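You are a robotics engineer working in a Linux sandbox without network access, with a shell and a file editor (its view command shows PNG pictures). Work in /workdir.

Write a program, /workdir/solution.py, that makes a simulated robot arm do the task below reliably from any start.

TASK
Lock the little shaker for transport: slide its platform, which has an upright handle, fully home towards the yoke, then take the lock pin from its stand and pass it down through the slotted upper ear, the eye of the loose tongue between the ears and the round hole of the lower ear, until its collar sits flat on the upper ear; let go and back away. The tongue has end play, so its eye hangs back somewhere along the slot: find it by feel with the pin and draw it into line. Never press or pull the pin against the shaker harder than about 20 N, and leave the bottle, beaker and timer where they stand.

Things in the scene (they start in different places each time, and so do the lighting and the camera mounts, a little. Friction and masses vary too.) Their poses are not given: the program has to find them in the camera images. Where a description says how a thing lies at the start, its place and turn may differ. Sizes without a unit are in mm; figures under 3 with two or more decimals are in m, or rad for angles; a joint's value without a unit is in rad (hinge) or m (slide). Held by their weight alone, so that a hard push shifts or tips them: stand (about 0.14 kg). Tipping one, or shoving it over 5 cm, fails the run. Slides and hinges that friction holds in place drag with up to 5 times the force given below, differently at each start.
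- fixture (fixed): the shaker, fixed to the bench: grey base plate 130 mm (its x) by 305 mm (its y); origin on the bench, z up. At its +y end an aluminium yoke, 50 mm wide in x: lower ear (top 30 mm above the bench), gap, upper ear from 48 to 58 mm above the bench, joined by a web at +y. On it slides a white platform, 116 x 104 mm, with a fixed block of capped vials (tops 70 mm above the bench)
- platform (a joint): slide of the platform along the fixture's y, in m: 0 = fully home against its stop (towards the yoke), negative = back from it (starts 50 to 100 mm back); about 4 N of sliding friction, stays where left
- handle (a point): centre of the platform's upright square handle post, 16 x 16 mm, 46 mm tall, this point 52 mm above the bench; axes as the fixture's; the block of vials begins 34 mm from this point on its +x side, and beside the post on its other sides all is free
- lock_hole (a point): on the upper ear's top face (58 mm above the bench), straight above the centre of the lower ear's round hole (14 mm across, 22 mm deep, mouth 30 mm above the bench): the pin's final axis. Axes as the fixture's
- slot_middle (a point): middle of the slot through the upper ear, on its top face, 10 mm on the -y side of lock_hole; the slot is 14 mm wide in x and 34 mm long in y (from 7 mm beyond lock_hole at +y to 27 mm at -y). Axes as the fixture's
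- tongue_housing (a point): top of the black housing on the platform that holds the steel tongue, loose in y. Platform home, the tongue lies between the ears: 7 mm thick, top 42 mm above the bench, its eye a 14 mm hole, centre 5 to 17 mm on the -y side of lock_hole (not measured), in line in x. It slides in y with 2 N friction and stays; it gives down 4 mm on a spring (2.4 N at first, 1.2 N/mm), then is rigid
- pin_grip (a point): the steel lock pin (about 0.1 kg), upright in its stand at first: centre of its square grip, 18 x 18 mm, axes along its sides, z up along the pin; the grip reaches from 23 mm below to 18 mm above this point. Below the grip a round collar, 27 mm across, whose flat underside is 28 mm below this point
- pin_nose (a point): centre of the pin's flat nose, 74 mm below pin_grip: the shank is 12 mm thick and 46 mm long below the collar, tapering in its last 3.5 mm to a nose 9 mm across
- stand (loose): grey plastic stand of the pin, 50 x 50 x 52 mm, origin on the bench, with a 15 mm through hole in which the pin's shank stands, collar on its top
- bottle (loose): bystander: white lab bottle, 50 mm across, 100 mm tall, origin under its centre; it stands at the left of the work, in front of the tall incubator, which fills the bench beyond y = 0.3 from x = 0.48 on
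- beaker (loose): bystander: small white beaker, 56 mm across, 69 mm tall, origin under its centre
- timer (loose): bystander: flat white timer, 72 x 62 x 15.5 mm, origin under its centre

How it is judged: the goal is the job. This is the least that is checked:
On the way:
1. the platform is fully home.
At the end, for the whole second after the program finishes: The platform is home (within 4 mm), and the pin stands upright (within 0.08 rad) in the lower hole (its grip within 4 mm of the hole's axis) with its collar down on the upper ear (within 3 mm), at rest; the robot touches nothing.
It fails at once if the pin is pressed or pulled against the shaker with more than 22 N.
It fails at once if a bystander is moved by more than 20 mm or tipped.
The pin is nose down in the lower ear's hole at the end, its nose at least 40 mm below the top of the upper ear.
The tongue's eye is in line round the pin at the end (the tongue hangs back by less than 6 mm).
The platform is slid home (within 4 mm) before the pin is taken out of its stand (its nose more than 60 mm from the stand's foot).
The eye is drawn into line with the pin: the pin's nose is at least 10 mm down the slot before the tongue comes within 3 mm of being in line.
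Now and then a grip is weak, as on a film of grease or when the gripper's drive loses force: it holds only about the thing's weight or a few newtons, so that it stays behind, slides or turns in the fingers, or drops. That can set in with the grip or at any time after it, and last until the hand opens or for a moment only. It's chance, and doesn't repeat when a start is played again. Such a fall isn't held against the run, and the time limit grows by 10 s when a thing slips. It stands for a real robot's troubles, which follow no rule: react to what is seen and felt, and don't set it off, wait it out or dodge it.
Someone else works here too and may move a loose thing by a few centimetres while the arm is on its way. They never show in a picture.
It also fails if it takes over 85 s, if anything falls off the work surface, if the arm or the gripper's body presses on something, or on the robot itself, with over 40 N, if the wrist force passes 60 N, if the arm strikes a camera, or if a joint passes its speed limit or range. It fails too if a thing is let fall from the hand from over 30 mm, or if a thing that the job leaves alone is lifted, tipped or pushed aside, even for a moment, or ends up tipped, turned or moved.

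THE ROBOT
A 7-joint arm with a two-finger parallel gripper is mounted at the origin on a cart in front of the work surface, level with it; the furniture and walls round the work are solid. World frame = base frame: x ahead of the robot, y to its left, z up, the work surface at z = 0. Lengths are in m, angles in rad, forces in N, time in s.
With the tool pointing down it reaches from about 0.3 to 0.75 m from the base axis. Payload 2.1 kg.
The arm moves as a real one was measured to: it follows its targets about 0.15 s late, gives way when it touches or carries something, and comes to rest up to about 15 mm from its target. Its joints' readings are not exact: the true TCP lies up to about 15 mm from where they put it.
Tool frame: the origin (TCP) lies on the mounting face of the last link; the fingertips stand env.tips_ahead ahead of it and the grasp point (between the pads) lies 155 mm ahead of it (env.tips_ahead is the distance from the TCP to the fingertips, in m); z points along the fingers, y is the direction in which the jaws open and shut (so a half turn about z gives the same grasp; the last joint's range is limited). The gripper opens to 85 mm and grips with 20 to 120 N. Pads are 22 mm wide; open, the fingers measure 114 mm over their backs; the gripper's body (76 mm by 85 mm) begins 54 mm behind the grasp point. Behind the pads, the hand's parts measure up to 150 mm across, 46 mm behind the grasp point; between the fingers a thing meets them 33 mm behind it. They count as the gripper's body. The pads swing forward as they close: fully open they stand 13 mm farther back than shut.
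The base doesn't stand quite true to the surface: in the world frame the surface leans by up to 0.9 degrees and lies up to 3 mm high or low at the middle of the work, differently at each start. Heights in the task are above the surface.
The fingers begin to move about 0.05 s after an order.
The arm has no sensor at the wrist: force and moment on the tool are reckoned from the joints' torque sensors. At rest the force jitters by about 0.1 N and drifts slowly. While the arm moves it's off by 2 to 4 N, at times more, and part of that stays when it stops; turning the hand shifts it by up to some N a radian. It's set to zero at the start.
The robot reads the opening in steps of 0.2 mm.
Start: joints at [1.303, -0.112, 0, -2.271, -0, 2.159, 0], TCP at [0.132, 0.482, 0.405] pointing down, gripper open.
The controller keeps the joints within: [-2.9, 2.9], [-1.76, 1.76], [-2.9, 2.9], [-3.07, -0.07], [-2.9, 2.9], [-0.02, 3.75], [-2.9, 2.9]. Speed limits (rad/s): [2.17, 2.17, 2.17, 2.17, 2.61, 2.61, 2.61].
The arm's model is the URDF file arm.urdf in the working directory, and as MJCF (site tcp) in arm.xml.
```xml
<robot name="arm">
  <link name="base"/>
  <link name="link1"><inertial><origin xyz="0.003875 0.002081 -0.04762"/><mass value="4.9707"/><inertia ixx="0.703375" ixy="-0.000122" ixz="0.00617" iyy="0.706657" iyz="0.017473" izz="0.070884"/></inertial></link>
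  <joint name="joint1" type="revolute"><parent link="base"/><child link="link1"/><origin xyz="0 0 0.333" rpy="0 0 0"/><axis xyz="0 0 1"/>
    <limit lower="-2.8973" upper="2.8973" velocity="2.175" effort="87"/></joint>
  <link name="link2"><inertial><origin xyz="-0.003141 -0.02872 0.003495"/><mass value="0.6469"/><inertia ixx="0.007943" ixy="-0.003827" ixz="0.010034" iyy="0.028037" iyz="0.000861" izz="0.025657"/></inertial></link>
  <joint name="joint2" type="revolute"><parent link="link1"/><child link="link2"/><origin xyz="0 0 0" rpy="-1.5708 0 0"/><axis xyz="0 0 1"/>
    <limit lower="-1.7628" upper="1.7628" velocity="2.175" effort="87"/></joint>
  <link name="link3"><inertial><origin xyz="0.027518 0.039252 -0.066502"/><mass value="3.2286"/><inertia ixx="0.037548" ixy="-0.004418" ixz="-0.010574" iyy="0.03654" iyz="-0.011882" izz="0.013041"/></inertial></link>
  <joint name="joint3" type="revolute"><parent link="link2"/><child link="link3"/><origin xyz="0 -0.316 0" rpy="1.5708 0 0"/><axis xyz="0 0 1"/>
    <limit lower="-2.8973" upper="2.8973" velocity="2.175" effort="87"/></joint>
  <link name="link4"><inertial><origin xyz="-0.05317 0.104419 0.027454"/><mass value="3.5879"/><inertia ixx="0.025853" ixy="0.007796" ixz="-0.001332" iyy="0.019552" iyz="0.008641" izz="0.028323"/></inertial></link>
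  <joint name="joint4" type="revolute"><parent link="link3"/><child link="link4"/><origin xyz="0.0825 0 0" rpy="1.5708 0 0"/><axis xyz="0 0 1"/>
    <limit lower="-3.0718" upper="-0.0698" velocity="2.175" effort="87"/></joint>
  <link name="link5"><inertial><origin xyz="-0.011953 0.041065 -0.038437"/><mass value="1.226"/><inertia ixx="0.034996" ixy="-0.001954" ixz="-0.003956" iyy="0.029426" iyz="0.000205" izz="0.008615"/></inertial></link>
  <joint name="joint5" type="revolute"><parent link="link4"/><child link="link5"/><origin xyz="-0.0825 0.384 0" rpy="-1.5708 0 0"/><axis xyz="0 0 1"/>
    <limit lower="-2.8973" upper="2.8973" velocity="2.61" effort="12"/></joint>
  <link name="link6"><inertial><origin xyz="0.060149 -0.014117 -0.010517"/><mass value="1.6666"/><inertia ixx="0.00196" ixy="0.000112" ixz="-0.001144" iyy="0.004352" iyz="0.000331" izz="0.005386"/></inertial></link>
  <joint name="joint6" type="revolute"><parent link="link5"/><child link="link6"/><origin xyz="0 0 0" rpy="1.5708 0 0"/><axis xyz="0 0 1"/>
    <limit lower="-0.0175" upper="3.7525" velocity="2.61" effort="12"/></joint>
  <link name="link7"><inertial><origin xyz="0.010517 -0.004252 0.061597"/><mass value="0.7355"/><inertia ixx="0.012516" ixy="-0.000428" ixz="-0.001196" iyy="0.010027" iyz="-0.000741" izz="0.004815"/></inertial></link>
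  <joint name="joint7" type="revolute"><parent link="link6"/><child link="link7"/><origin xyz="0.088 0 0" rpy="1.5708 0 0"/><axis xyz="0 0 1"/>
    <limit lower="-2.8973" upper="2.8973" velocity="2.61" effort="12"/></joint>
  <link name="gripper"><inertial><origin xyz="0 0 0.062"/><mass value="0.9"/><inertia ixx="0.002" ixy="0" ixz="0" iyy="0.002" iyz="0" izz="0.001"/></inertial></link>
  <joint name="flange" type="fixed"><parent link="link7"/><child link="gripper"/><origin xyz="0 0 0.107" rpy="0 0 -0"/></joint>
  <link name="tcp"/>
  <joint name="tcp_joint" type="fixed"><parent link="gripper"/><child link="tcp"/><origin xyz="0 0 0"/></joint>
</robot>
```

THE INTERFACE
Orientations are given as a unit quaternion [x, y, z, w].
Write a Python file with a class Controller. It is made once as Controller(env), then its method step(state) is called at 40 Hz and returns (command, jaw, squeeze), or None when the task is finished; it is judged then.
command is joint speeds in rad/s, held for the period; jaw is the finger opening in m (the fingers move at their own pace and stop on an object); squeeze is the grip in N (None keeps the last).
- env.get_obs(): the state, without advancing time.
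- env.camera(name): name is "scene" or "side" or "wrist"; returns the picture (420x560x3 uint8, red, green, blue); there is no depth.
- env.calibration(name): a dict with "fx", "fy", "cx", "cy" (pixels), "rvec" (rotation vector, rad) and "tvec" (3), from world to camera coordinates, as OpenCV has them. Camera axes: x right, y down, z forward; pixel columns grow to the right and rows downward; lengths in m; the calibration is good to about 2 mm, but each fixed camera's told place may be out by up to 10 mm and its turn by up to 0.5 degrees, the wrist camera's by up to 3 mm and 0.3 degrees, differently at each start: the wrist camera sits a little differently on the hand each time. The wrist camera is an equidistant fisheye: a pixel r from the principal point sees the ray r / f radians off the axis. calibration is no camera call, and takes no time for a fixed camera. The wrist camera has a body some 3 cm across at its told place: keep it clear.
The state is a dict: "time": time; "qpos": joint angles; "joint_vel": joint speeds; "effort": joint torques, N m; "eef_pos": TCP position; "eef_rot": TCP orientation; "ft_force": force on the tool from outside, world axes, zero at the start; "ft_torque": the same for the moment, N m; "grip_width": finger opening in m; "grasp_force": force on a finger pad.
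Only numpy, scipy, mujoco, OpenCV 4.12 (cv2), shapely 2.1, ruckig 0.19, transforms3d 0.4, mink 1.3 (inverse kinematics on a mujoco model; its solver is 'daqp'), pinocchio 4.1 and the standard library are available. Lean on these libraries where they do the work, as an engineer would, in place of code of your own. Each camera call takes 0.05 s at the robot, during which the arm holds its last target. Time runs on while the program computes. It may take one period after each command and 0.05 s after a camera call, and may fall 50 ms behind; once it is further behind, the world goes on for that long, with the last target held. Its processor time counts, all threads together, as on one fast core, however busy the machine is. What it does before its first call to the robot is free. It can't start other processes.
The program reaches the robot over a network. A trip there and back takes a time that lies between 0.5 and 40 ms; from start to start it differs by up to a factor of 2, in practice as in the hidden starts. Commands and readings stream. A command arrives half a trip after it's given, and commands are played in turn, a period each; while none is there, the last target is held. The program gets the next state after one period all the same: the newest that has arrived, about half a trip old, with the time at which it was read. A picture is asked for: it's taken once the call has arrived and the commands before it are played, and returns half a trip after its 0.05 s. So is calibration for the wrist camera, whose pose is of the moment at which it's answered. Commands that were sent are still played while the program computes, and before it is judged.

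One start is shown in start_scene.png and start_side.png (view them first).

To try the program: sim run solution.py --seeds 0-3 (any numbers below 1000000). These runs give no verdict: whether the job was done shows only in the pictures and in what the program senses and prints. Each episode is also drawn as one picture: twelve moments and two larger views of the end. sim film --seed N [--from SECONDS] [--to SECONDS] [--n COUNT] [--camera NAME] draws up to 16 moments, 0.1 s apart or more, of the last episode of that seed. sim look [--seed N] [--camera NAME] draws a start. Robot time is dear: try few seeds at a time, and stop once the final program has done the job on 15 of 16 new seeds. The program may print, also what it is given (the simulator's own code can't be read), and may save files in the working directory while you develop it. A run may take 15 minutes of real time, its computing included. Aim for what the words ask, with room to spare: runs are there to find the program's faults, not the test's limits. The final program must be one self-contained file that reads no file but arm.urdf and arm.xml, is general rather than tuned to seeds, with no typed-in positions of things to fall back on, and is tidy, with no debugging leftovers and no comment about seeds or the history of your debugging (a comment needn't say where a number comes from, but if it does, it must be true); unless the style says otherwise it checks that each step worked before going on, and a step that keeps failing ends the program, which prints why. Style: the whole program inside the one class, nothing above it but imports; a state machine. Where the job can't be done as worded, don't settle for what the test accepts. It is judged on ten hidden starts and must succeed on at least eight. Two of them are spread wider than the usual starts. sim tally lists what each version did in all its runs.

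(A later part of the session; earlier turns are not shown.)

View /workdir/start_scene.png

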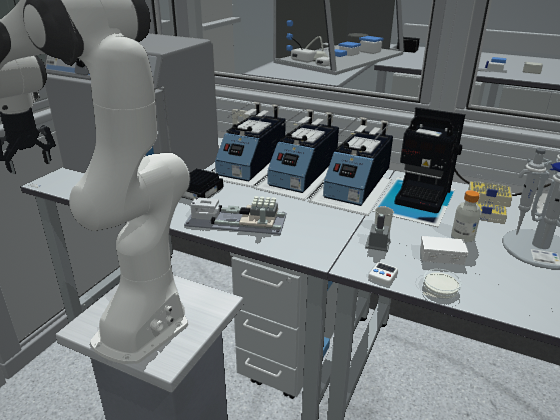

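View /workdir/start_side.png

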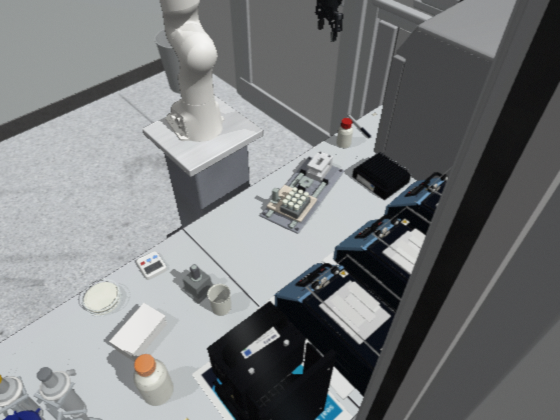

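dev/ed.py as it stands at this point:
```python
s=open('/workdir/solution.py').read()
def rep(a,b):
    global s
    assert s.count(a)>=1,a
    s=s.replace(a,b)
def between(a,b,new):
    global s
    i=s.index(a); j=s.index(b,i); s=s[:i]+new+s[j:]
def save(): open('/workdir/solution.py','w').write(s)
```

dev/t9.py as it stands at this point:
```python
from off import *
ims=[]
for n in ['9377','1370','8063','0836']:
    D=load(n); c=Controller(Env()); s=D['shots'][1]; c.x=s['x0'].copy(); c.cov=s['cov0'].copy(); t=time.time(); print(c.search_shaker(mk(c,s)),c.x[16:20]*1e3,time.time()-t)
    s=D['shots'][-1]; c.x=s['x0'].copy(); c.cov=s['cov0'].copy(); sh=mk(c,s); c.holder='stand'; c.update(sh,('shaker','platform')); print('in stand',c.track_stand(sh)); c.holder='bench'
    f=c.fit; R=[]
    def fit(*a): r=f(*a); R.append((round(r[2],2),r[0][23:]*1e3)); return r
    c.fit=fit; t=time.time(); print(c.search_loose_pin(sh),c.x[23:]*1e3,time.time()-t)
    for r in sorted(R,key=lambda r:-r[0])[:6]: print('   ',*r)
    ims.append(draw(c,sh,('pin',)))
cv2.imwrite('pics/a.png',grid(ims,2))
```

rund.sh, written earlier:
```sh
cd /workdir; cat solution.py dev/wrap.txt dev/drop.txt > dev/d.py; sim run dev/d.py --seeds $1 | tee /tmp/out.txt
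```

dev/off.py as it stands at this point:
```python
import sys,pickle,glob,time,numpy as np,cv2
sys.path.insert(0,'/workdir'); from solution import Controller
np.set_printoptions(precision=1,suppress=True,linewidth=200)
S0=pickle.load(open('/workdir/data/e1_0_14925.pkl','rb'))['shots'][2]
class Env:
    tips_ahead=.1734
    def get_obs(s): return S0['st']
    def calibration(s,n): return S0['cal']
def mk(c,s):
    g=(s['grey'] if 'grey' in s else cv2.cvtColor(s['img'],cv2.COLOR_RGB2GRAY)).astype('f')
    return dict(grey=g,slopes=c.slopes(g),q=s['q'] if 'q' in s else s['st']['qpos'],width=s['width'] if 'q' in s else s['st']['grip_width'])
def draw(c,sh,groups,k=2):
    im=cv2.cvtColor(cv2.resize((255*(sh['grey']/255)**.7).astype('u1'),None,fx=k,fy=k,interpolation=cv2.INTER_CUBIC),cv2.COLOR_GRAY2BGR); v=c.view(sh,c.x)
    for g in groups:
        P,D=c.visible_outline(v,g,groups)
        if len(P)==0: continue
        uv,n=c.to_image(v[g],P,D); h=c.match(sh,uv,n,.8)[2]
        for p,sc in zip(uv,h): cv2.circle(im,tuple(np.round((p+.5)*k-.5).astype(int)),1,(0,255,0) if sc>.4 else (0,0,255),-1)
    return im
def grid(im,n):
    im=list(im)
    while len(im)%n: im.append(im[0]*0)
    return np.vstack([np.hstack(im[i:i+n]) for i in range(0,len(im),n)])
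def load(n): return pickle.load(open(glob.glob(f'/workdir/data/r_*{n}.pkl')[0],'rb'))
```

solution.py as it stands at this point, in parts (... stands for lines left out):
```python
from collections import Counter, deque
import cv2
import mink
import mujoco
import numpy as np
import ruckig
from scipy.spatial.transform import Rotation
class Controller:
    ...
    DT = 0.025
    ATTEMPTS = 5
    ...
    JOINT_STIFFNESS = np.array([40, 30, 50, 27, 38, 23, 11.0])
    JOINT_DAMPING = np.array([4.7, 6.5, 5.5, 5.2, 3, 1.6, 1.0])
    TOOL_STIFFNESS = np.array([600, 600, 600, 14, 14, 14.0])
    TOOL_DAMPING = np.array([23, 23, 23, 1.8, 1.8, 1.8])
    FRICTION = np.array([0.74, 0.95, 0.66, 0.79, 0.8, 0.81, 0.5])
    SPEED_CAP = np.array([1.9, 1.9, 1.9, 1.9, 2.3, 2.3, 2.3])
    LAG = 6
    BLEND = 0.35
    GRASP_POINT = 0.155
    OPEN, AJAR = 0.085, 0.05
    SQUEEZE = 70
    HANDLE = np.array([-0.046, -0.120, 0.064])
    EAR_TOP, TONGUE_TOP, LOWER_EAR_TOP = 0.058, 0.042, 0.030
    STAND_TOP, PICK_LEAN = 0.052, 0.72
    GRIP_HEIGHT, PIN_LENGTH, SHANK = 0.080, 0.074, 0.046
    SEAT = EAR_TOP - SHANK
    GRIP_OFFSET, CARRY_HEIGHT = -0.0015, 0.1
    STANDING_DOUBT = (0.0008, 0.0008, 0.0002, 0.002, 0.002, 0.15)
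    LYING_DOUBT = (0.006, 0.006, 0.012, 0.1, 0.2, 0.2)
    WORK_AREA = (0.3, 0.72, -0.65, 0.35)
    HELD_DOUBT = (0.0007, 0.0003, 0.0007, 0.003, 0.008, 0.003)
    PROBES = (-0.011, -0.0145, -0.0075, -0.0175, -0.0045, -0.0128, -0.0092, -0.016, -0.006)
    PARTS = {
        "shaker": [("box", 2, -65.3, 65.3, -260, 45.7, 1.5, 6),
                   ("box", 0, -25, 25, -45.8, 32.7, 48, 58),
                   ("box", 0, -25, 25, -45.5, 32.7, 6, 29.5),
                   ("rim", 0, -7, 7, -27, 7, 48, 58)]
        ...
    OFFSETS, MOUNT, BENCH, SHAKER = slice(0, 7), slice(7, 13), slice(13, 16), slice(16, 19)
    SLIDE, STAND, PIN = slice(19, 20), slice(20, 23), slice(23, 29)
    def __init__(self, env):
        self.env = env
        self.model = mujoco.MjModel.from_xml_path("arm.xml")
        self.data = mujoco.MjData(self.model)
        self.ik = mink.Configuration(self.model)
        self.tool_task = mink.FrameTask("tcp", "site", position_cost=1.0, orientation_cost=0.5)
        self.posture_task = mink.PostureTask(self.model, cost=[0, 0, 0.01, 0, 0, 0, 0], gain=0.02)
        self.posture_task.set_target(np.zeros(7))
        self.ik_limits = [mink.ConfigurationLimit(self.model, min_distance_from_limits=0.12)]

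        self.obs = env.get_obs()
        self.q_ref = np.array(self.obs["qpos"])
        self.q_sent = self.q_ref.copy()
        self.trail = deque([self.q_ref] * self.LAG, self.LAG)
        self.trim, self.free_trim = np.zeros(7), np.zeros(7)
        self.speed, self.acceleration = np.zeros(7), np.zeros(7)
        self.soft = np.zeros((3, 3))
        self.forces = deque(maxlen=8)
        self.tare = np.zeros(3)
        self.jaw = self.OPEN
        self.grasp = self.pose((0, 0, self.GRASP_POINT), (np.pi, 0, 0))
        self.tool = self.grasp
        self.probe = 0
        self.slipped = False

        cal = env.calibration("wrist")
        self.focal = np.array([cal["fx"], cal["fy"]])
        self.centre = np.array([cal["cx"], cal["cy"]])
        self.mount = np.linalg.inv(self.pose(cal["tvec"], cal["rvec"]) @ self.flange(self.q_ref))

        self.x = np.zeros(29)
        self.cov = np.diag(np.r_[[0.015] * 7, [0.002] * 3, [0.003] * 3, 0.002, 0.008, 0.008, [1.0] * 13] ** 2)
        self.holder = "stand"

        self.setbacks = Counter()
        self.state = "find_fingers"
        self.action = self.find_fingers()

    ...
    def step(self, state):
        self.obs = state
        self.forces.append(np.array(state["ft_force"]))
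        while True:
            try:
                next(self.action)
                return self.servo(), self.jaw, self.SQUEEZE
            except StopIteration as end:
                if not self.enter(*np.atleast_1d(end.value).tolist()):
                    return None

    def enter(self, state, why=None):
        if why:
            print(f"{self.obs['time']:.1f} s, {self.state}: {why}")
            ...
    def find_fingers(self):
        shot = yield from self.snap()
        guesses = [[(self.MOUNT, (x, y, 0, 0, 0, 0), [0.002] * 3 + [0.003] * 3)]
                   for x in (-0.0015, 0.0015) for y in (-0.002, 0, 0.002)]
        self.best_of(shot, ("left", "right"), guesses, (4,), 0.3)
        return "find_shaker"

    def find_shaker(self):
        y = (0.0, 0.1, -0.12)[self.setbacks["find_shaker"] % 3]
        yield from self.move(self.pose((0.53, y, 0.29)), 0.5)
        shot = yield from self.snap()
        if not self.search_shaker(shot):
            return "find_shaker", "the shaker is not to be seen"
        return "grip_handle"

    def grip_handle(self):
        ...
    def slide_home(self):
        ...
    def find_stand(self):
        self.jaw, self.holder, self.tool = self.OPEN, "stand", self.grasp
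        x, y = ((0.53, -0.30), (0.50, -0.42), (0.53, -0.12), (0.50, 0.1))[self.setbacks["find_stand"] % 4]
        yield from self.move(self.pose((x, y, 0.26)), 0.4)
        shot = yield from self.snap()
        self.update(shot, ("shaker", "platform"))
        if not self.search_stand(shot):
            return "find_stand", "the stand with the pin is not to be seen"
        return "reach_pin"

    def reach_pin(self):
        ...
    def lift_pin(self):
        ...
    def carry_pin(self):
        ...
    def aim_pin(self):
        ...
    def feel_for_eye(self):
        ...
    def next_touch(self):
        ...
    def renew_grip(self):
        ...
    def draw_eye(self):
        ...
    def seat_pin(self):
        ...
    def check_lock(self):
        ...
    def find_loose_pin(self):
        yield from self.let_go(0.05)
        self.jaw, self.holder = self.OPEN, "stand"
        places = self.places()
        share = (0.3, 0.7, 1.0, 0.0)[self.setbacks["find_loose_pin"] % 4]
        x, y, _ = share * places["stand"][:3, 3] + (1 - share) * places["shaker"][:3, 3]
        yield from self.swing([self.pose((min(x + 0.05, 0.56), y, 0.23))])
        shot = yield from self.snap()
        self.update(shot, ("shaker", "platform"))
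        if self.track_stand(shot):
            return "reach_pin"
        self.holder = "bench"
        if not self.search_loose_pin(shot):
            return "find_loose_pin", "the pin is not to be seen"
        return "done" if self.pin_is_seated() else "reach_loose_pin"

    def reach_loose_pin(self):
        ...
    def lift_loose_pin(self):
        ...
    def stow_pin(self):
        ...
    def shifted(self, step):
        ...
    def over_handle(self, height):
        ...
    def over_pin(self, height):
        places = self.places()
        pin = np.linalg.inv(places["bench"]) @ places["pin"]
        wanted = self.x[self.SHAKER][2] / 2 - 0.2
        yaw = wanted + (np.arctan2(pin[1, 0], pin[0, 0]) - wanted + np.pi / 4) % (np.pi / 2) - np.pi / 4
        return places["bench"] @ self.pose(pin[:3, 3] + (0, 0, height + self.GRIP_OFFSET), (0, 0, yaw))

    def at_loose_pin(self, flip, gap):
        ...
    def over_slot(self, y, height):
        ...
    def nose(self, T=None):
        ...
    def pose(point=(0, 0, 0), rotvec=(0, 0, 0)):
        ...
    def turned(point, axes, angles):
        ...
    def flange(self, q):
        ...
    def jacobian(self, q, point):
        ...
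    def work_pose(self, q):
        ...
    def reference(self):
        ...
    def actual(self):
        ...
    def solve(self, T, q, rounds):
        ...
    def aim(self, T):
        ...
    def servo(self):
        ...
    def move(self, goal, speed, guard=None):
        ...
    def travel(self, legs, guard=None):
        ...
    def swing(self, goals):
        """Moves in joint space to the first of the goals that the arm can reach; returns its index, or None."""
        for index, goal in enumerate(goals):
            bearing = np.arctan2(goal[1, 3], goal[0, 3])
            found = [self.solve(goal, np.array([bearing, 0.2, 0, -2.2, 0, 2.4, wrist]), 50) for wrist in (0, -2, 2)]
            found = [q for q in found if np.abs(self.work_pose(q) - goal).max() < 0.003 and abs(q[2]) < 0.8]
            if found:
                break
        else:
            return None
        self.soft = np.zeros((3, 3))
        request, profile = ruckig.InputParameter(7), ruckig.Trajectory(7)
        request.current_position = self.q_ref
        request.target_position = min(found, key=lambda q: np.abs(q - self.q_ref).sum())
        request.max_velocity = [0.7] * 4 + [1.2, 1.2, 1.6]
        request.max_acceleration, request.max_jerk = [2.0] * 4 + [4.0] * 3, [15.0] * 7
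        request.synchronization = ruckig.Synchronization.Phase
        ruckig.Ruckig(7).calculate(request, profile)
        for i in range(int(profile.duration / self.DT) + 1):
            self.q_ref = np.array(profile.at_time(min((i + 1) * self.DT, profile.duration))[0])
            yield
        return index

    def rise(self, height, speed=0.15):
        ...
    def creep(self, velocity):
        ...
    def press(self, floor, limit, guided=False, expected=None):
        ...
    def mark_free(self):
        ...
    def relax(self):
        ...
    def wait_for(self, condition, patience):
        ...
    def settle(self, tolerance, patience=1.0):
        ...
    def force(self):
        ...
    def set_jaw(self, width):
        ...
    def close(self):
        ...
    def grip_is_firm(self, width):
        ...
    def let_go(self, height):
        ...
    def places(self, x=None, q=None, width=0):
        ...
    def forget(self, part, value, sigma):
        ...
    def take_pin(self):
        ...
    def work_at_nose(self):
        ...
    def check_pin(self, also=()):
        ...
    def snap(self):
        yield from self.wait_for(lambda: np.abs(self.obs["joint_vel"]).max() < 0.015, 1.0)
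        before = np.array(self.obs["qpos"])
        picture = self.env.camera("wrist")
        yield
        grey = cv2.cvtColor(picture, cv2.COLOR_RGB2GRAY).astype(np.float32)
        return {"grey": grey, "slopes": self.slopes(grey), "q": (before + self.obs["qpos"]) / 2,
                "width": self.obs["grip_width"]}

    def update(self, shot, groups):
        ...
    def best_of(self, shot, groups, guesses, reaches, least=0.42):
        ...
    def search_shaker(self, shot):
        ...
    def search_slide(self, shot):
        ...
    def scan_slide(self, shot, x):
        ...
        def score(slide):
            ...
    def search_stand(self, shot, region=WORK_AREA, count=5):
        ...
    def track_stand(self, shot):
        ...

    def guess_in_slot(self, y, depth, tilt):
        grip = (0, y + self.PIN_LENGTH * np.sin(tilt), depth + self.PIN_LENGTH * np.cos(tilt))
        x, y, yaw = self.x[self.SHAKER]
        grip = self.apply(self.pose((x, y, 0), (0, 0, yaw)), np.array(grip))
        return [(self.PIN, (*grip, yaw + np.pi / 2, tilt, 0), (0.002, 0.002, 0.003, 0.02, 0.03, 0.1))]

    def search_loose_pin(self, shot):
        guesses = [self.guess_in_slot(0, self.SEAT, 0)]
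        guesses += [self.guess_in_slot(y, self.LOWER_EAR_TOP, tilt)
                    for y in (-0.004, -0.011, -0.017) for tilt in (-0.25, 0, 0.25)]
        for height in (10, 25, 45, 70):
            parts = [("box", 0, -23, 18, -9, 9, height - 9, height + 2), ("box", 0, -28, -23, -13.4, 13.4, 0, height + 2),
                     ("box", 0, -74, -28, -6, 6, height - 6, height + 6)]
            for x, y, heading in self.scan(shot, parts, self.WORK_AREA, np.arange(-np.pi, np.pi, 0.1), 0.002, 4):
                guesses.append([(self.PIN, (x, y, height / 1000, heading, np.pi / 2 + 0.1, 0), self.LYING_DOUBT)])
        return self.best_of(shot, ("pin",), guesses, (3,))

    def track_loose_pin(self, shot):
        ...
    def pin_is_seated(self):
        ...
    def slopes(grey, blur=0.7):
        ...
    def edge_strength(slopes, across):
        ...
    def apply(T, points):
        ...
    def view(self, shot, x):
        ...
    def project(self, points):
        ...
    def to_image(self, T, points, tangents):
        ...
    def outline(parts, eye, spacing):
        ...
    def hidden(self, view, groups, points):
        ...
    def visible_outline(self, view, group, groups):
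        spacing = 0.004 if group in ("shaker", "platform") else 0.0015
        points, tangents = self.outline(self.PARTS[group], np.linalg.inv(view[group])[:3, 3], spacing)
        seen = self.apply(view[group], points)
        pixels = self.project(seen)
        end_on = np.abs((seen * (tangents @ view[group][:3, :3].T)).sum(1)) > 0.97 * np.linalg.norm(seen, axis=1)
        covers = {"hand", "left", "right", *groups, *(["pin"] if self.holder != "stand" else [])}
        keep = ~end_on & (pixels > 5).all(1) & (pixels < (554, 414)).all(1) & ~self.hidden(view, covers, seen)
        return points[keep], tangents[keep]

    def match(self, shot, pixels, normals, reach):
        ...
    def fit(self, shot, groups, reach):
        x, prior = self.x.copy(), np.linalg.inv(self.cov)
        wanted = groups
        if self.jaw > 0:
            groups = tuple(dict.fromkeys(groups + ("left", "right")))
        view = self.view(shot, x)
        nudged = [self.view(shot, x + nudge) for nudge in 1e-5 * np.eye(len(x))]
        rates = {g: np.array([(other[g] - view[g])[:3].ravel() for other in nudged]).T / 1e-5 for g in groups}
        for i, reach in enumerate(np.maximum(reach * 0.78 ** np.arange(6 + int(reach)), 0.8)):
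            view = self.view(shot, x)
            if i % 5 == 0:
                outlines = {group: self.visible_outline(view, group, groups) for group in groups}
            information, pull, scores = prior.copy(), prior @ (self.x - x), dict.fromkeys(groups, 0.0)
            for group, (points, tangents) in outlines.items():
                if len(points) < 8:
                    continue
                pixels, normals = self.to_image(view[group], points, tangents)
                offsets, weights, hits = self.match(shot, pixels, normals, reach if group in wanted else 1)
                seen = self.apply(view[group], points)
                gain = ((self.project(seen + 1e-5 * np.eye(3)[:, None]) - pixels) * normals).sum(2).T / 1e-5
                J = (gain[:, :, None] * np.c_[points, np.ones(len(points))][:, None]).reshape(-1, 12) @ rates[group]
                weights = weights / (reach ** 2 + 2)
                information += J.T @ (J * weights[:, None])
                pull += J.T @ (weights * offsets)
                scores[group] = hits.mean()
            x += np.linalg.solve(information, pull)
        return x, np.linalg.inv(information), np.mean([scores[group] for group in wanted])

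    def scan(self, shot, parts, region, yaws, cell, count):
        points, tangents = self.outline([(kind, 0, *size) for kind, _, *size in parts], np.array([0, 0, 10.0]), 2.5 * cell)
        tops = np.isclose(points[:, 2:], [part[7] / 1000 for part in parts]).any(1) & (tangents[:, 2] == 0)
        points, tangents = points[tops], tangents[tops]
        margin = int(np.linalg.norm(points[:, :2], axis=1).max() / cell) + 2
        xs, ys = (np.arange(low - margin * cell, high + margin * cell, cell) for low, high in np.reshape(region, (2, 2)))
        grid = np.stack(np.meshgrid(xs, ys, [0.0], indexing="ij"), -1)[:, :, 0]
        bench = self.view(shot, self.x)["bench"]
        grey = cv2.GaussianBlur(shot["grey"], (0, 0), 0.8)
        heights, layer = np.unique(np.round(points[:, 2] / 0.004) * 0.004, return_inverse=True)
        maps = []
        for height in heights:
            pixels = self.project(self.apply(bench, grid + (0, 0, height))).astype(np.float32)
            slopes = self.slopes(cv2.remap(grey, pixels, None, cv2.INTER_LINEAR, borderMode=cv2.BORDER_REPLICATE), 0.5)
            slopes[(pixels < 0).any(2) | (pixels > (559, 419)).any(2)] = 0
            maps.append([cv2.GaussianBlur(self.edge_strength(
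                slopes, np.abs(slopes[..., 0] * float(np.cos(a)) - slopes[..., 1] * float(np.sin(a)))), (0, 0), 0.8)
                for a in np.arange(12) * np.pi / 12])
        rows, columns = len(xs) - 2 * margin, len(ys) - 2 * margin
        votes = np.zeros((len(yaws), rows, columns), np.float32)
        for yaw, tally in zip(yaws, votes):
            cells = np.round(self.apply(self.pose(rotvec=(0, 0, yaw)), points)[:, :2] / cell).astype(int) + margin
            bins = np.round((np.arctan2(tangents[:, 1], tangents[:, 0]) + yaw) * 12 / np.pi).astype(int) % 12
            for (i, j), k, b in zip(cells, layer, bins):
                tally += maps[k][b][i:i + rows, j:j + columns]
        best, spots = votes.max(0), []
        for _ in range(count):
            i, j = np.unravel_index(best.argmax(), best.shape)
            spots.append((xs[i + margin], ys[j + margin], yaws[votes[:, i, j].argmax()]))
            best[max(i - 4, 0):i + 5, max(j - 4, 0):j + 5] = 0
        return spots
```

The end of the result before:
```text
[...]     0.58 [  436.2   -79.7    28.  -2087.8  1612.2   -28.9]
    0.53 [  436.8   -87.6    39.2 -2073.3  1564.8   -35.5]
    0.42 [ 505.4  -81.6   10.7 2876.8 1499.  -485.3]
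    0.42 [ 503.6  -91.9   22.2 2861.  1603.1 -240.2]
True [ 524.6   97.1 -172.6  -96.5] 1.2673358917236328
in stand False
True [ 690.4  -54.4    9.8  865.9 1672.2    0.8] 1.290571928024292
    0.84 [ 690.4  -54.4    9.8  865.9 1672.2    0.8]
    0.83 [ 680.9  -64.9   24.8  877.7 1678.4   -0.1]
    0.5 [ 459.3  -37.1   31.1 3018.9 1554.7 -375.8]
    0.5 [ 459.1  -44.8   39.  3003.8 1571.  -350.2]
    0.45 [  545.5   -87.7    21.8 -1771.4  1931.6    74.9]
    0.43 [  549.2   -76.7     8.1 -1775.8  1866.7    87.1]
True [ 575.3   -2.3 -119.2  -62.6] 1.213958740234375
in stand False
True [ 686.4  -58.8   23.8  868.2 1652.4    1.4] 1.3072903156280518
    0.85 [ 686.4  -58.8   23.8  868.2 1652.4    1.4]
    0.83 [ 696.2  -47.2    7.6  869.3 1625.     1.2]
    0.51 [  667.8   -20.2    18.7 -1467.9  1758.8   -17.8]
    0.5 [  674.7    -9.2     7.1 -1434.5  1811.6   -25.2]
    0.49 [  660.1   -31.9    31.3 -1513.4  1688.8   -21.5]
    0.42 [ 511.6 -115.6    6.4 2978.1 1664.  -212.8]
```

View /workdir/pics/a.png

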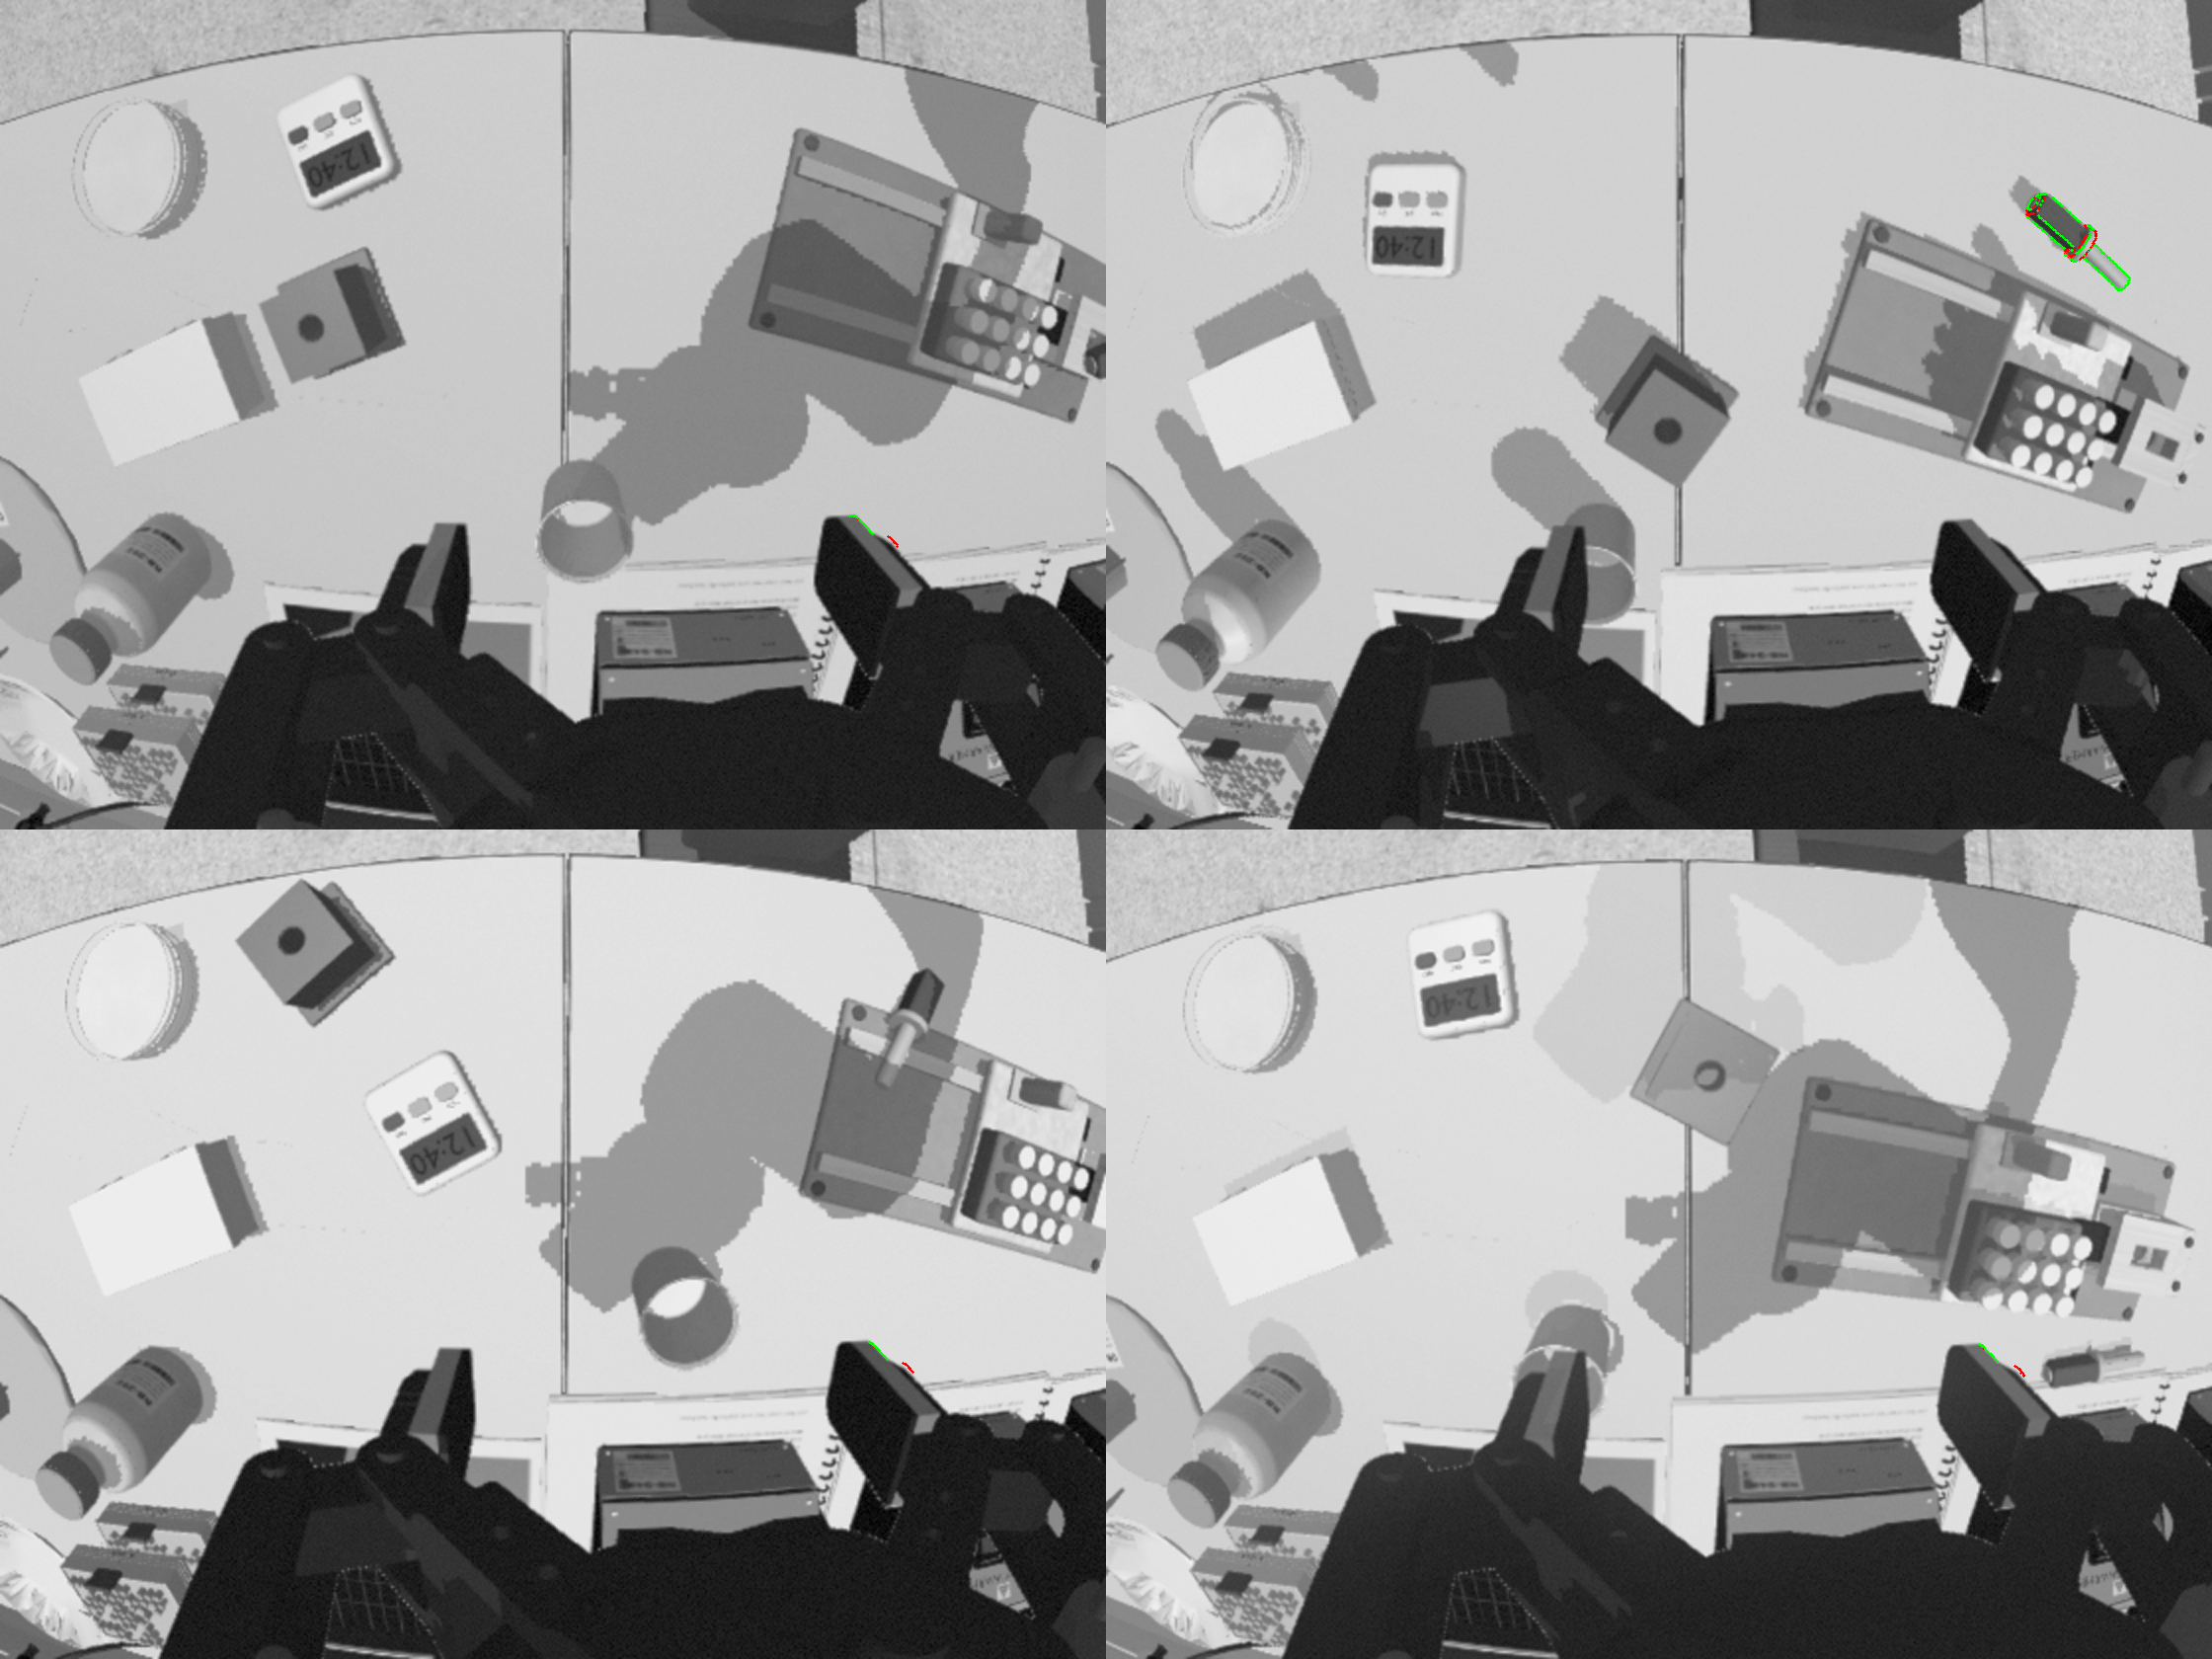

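```bash
cd /workdir; cat > dev/p3.py <<'E'
from ed import *
rep("scores[group] = hits.mean()","scores[group] = hits.sum() / max(len(hits), 110 if group in (\"pin\", \"stand\", \"shaker\", \"platform\") else 1)")
rep("        return x, np.linalg.inv(information), np.mean([scores[group] for group in wanted])","""        scores = [scores[group] for group in wanted]
        return x, np.linalg.inv(information), min(np.mean(scores), min(scores) + 0.08)""")
rep('''        return {"grey": grey, "slopes"''','''        return {"grey": grey, "spare": np.ones_like(grey), "slopes"''')
rep('''            slopes[(pixels < 0).any(2) | (pixels > (559, 419)).any(2)] = 0
''','''            slopes *= cv2.remap(shot["spare"], pixels, None, cv2.INTER_NEAREST)[..., None]
''')
rep('''    def search_loose_pin(self, shot):
''','''    def unexplained(self, shot):
        """The picture without the edges of the shaker and the stand, and without the rows that show the hand."""
        view, spare = self.view(shot, self.x), np.ones_like(shot["grey"])
        groups = ("shaker", "platform", "stand")
        for group in groups:
            points, tangents = self.visible_outline(view, group, groups)
            ends = [self.project(self.apply(view[group], points + side * tangents)) for side in (-0.002, 0.002)]
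            cv2.polylines(spare, np.round(np.stack(ends, 1)).astype(np.int32), False, 0, 2)
        spare[int(self.project(self.apply(view["right"], np.array([-0.013, 0, 0])))[1]):] = 0
        return {**shot, "spare": spare, "slopes": shot["slopes"] * spare[..., None]}

    def search_loose_pin(self, shot):
''')
rep('''        guesses = [self.guess_in_slot(0, self.SEAT, 0)]
''','''        shot = self.unexplained(shot)
        guesses = [self.guess_in_slot(0, self.SEAT, 0)]
''')
rep("return self.best_of(shot, (\"pin\",), guesses, (3,))","return self.best_of(shot, (\"pin\",), guesses, (3,), 0.33)")
rep('''        covers = {"hand", "left", "right", *groups, *(["pin"] if self.holder != "stand" else [])}''','''        covers = {"hand", "left", "right", *groups, *(["pin"] if self.holder == "hand" else [])}''')
save()
E
python dev/p3.py; sed -i 's/return dict(grey=g,/return dict(grey=g,spare=np.ones_like(g),/' dev/off.py; OMP_NUM_THREADS=1 python dev/t9.py
```

View /workdir/pics/a.png

```text
True [ 511.7   59.9 -189.4  -74.2] 1.1768779754638672
in stand False
True [  328.6  -160.3     5.5 -1619.2  1709.5  -321.9] 1.2710604667663574
    0.41 [  328.6  -160.3     5.5 -1619.2  1709.5  -321.9]
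    0.4 [  358.   -340.9    42.8 -1535.9  1601.   -113.9]
    0.39 [  331.1  -164.5    13.6 -1611.1  1683.5  -236.7]
    0.39 [  421.2  -427.7    73.8 -1211.   1579.7  -110.1]
    0.39 [  365.   -341.     66.6 -1538.9  1598.5  -145.6]
    0.38 [  349.7  -340.8    12.6 -1501.8  1601.    -12.5]
True [ 582.2   30.  -268.8  -82. ] 1.117053747177124
in stand False
True [  435.3   -69.8    14.3 -2115.6  1683.4   -33.1] 1.2277462482452393
    0.61 [  435.3   -69.8    14.3 -2115.6  1683.4   -33.1]
    0.6 [  435.2   -66.3    10.3 -2121.3  1698.    -33.3]
    0.6 [  435.6   -72.2    17.8 -2108.7  1661.3   -34. ]
    0.59 [  435.5   -75.3    20.8 -2107.2  1658.8   -30.5]
    0.58 [  436.2   -80.2    28.  -2089.5  1612.3   -29.6]
    0.53 [  436.7   -88.1    38.9 -2075.6  1566.1   -36.1]
True [ 524.6   97.1 -172.6  -96.5] 1.1384305953979492
in stand False
True [  507.4  -383.4    49.6 -1099.   1413.2  -244.9] 1.2076616287231445
    0.53 [  507.4  -383.4    49.6 -1099.   1413.2  -244.9]
    0.42 [  347.7  -341.5    11.3 -1554.6  1605.    -93.3]
    0.42 [  505.1  -380.6    62.1 -1111.2  1554.8  -146.6]
    0.42 [  358.7  -342.1    44.3 -1554.5  1615.4  -125.5]
    0.41 [ 506.4 -381.2   40.4 2045.3 1812.9  284.2]
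    0.4 [ 400.   -93.6   24.2 2770.7 1409.1  -14.1]
True [ 575.3   -2.3 -119.2  -62.6] 1.145326852798462
in stand False
True [  353.5  -261.3    79.1 -1611.7  1633.2  -247.6] 1.1839537620544434
    0.46 [  353.5  -261.3    79.1 -1611.7  1633.2  -247.6]
    0.42 [  346.1  -235.7    56.3 -1644.3  1707.2  -257.5]
    0.42 [  347.2  -258.3    58.4 -1651.6  1786.2  -264.2]
    0.38 [  329.3  -161.3     1.9 -1602.5  1687.9  -244. ]
    0.36 [  331.9  -226.1     8.5 -1648.   1713.8  -242.4]
    0.36 [  337.6  -230.     27.6 -1648.1  1714.4  -244.6]
```

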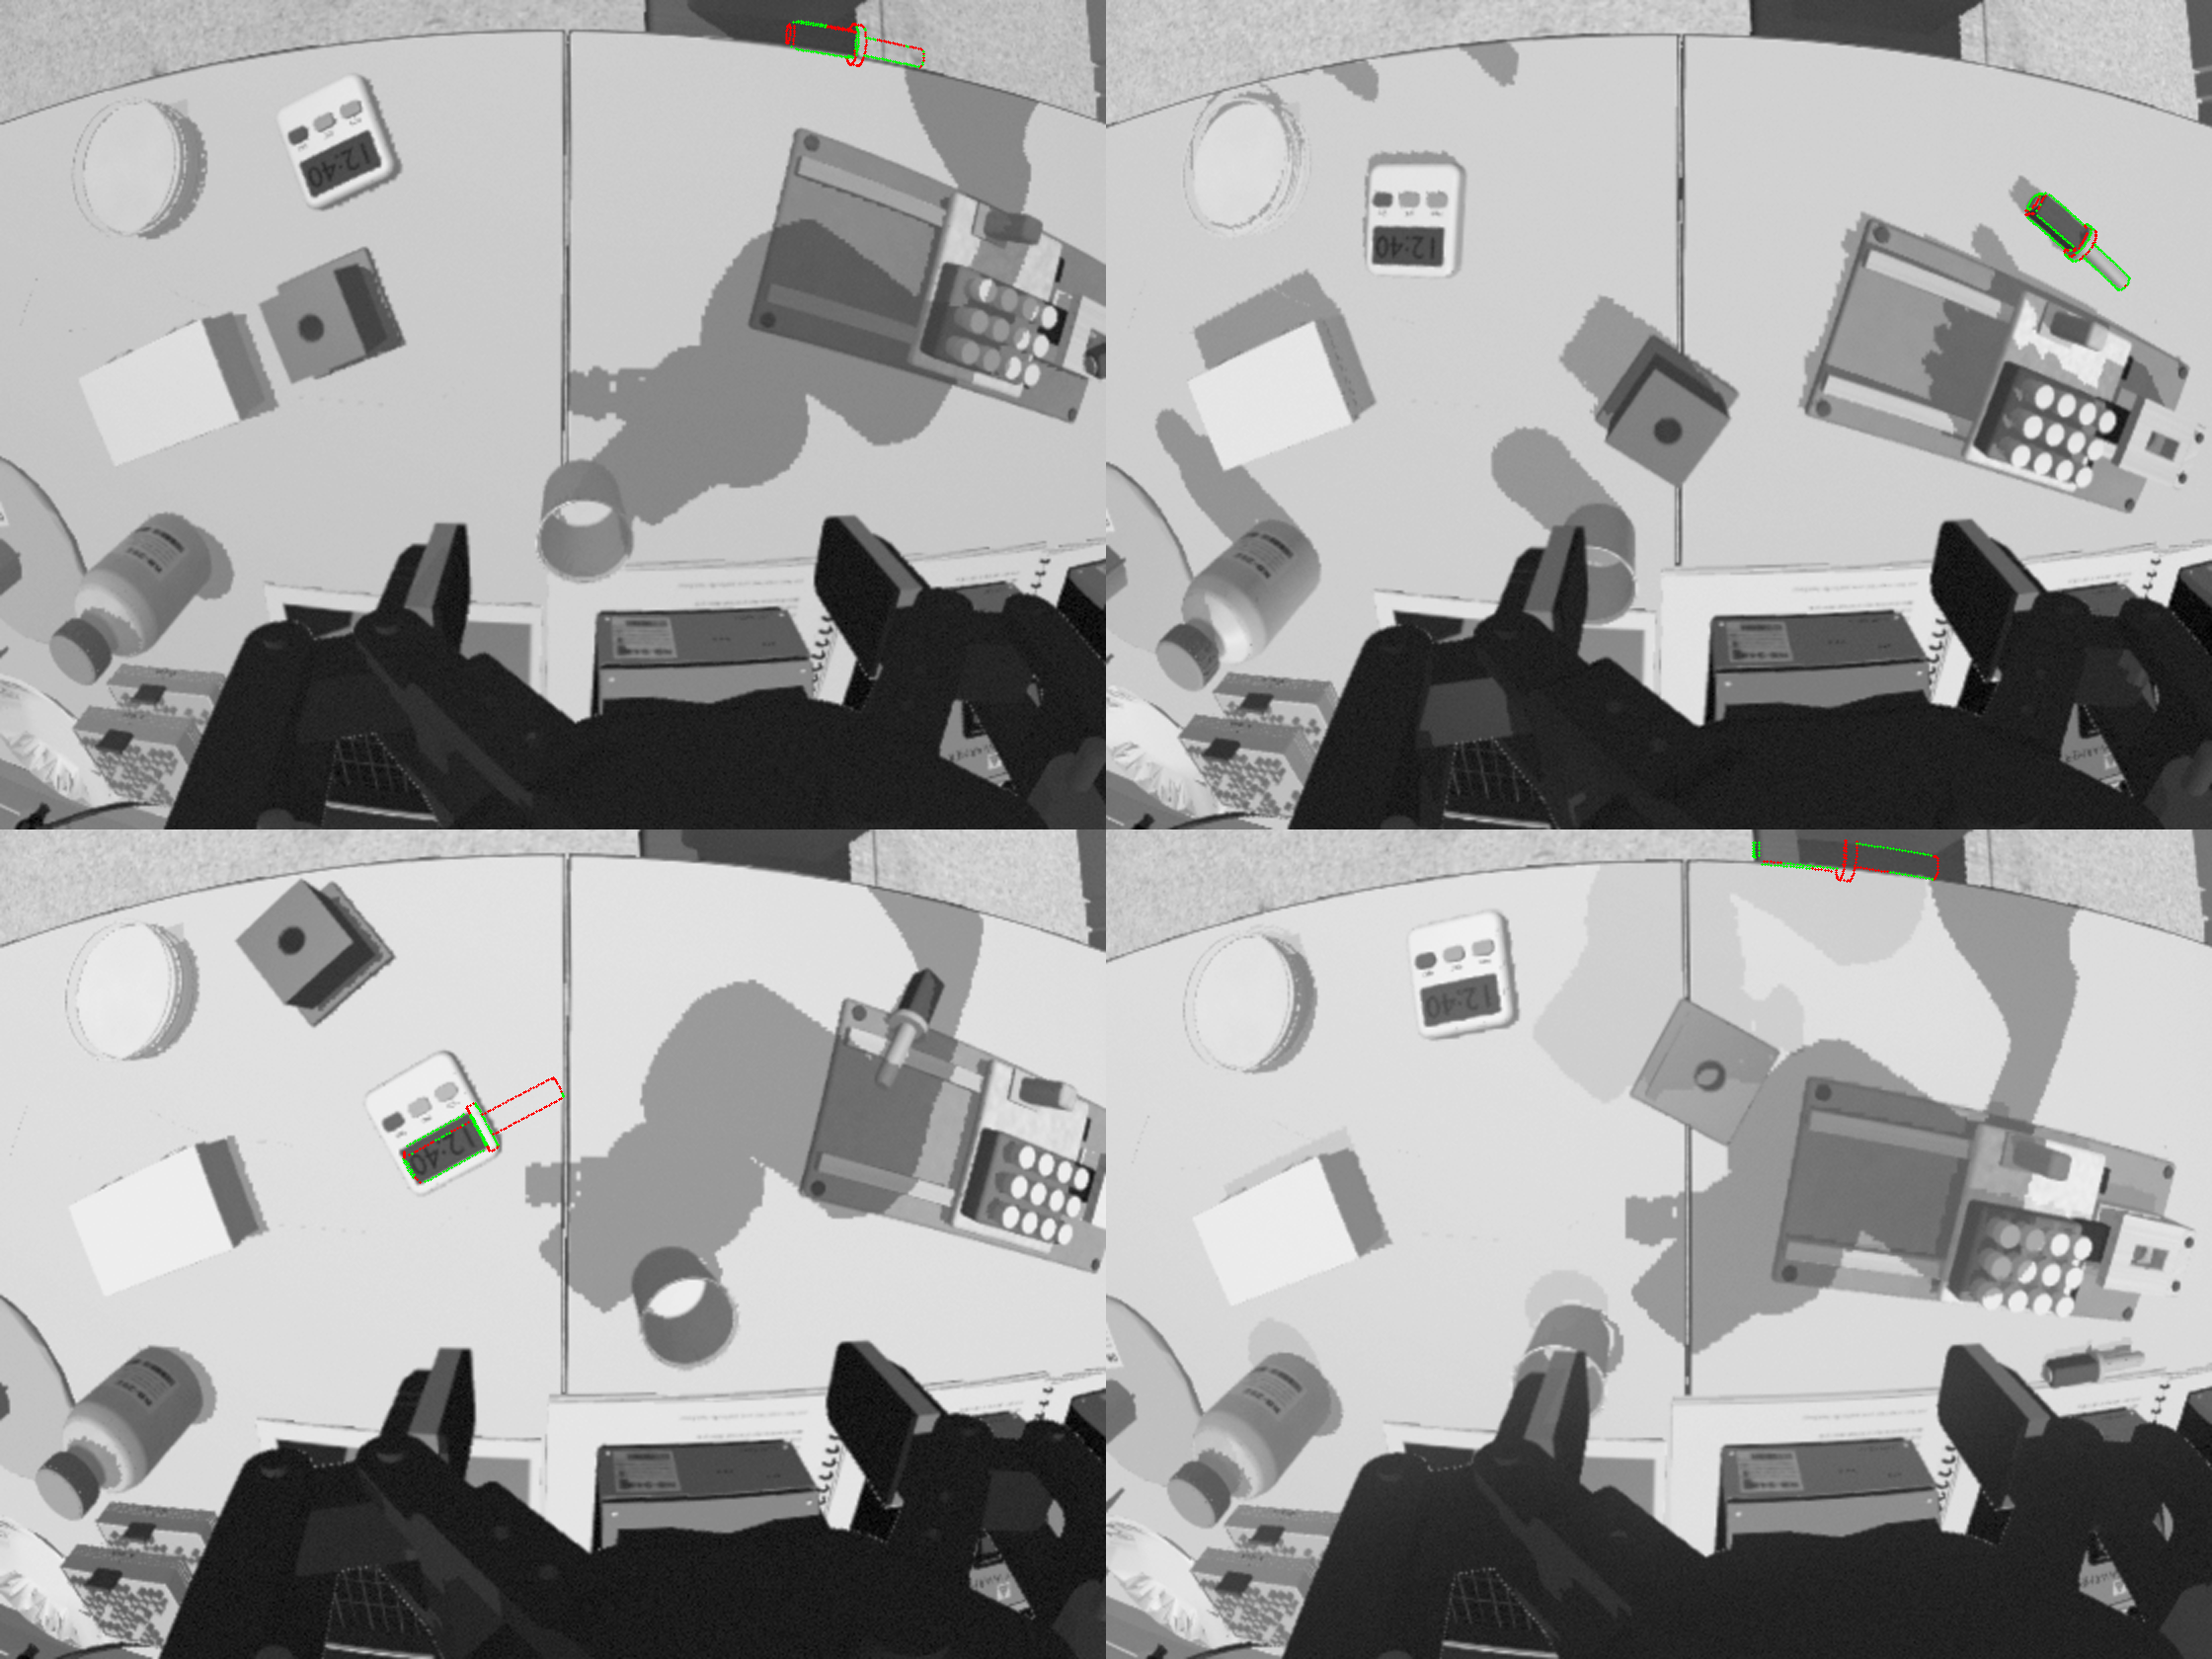

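```bash
cd /workdir; cat > dev/p4.py <<'E'
from ed import *
between("    def unexplained","    def search_loose_pin",'''    def changes(self, shot):
        """The picture with only those edges left that the survey, taken from the same pose, does not show."""
        before, now = (cv2.GaussianBlur(grey, (0, 0), 0.8) for grey in (self.survey["grey"], shot["grey"]))
        window = np.ones((5, 5), np.uint8)
        changed = (now < 0.88 * cv2.erode(before, window) - 2) | (now > 1.12 * cv2.dilate(before, window) + 2)
        changed = cv2.morphologyEx(changed.astype(np.float32), cv2.MORPH_OPEN, window[:3, :3])
        mask = cv2.dilate(changed, np.ones((13, 13), np.uint8))
        return {**shot, "mask": mask, "slopes": shot["slopes"] * mask[..., None]}

''')
rep("self.unexplained(shot)","self.changes(shot)"); rep('"spare"','"mask"')
rep('''((0.53, -0.30), (0.50, -0.42), (0.53, -0.12), (0.50, 0.1))''','''((0.55, -0.19), (0.52, -0.36), (0.58, -0.28), (0.50, 0.05))''')
rep('''self.move(self.pose((x, y, 0.26)), 0.4)
        shot = yield from self.snap()''','''self.move(self.pose((x, y, 0.32)), 0.4)
        shot = self.survey = yield from self.snap()''')
between('''        places = self.places()
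        share =''','''        shot = yield from self.snap()''','''        yield from self.swing_joints(self.survey["q"])
        yield from self.wait_for(lambda: np.abs(self.obs["qpos"] - self.q_ref).max() < 0.002, 1.0)
''')
rep('''            if found:
                break
        else:
            return None
        self.soft''','''            if found:
                yield from self.swing_joints(min(found, key=lambda q: np.abs(q - self.q_ref).sum()))
                return index
        return None

    def swing_joints(self, q):
        self.soft''')
rep('''        request.current_position = self.q_ref
        request.target_position = min(found, key=lambda q: np.abs(q - self.q_ref).sum())
''','''        request.current_position, request.target_position = self.q_ref, q
''')
rep('''            yield
        return index
''','''            yield
''')
rep("        self.probe = 0\n","        self.probe = 0\n        self.survey = None\n")
save()
E
python dev/p4.py; sed -i 's/spare=/mask=/' dev/off.py; rm dev/stop_after; bash dev/rund.sh 10-13
```

```text
seed 10: stopped at 85.00 s: out of time (85.0 s, 13.72 s of it while the program computed)
  peaks (forces smoothed over 0.04 s; joint_speed as a share of its limit): {'wrist_N': 23.77, 'joint_speed': 0.56}
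  printed:
    data/r_15947083.pkl
    drop after 1.4972898964656407
    dropped; hand at [-0.  -0.   0.1]
    21.9 s, carry_pin: the pin has dropped
    35.3 s, reach_loose_pin: the fallen pin is not firmly gripped
    48.4 s, reach_loose_pin: the fallen pin is not firmly gripped
    61.6 s, reach_loose_pin: the fallen pin is not firmly gripped
    75.0 s, reach_loose_pin: the fallen pin is not firmly gripped
seed 11: stopped at 85.00 s: out of time (85.0 s, 13.78 s of it while the program computed)
  peaks (forces smoothed over 0.04 s; joint_speed as a share of its limit): {'wrist_N': 24.69, 'joint_speed': 0.56}
  printed:
    data/r_15947292.pkl
    drop after 0.9494091981307248
    dropped; hand at [-0.  -0.   0.1]
    21.4 s, carry_pin: the pin has dropped
    35.3 s, reach_loose_pin: the fallen pin is not firmly gripped
    48.8 s, reach_loose_pin: the fallen pin is not firmly gripped
    62.4 s, reach_loose_pin: the fallen pin is not firmly gripped
    76.4 s, reach_loose_pin: the fallen pin is not firmly gripped
seed 12: stopped at 85.00 s: out of time (85.0 s, 13.54 s of it while the program computed)
  peaks (forces smoothed over 0.04 s; joint_speed as a share of its limit): {'wrist_N': 30.37, 'joint_speed': 0.56}
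  printed:
    data/r_15946793.pkl
    drop after 1.699700546611242
    dropped; hand at [ 0.  -0.   0.1]
    22.8 s, carry_pin: the pin has dropped
    37.0 s, reach_loose_pin: the fallen pin is not firmly gripped
    50.9 s, reach_loose_pin: the fallen pin is not firmly gripped
    64.7 s, reach_loose_pin: the fallen pin is not firmly gripped
    78.8 s, reach_loose_pin: the fallen pin is not firmly gripped
seed 13: stopped at 85.00 s: out of time (85.0 s, 6.97 s of it while the program computed)
  peaks (forces smoothed over 0.04 s; joint_speed as a share of its limit): {'wrist_N': 19.66, 'joint_speed': 0.63}
  printed:
    data/r_15948427.pkl
    drop after 1.2088930351625211
    dropped; hand at [ 0.  -0.   0.1]
    20.8 s, carry_pin: the pin has dropped
    55.4 s, lift_pin: the pin is not firmly gripped
    59.0 s, reach_pin: the stand is no longer there
seed 10 drawn, picture: /workdir/pics/film_23_10.png
seed 11 drawn, picture: /workdir/pics/film_23_11.png
seed 12 drawn, picture: /workdir/pics/film_23_12.png
seed 13 drawn, picture: /workdir/pics/film_23_13.png
4 run
```

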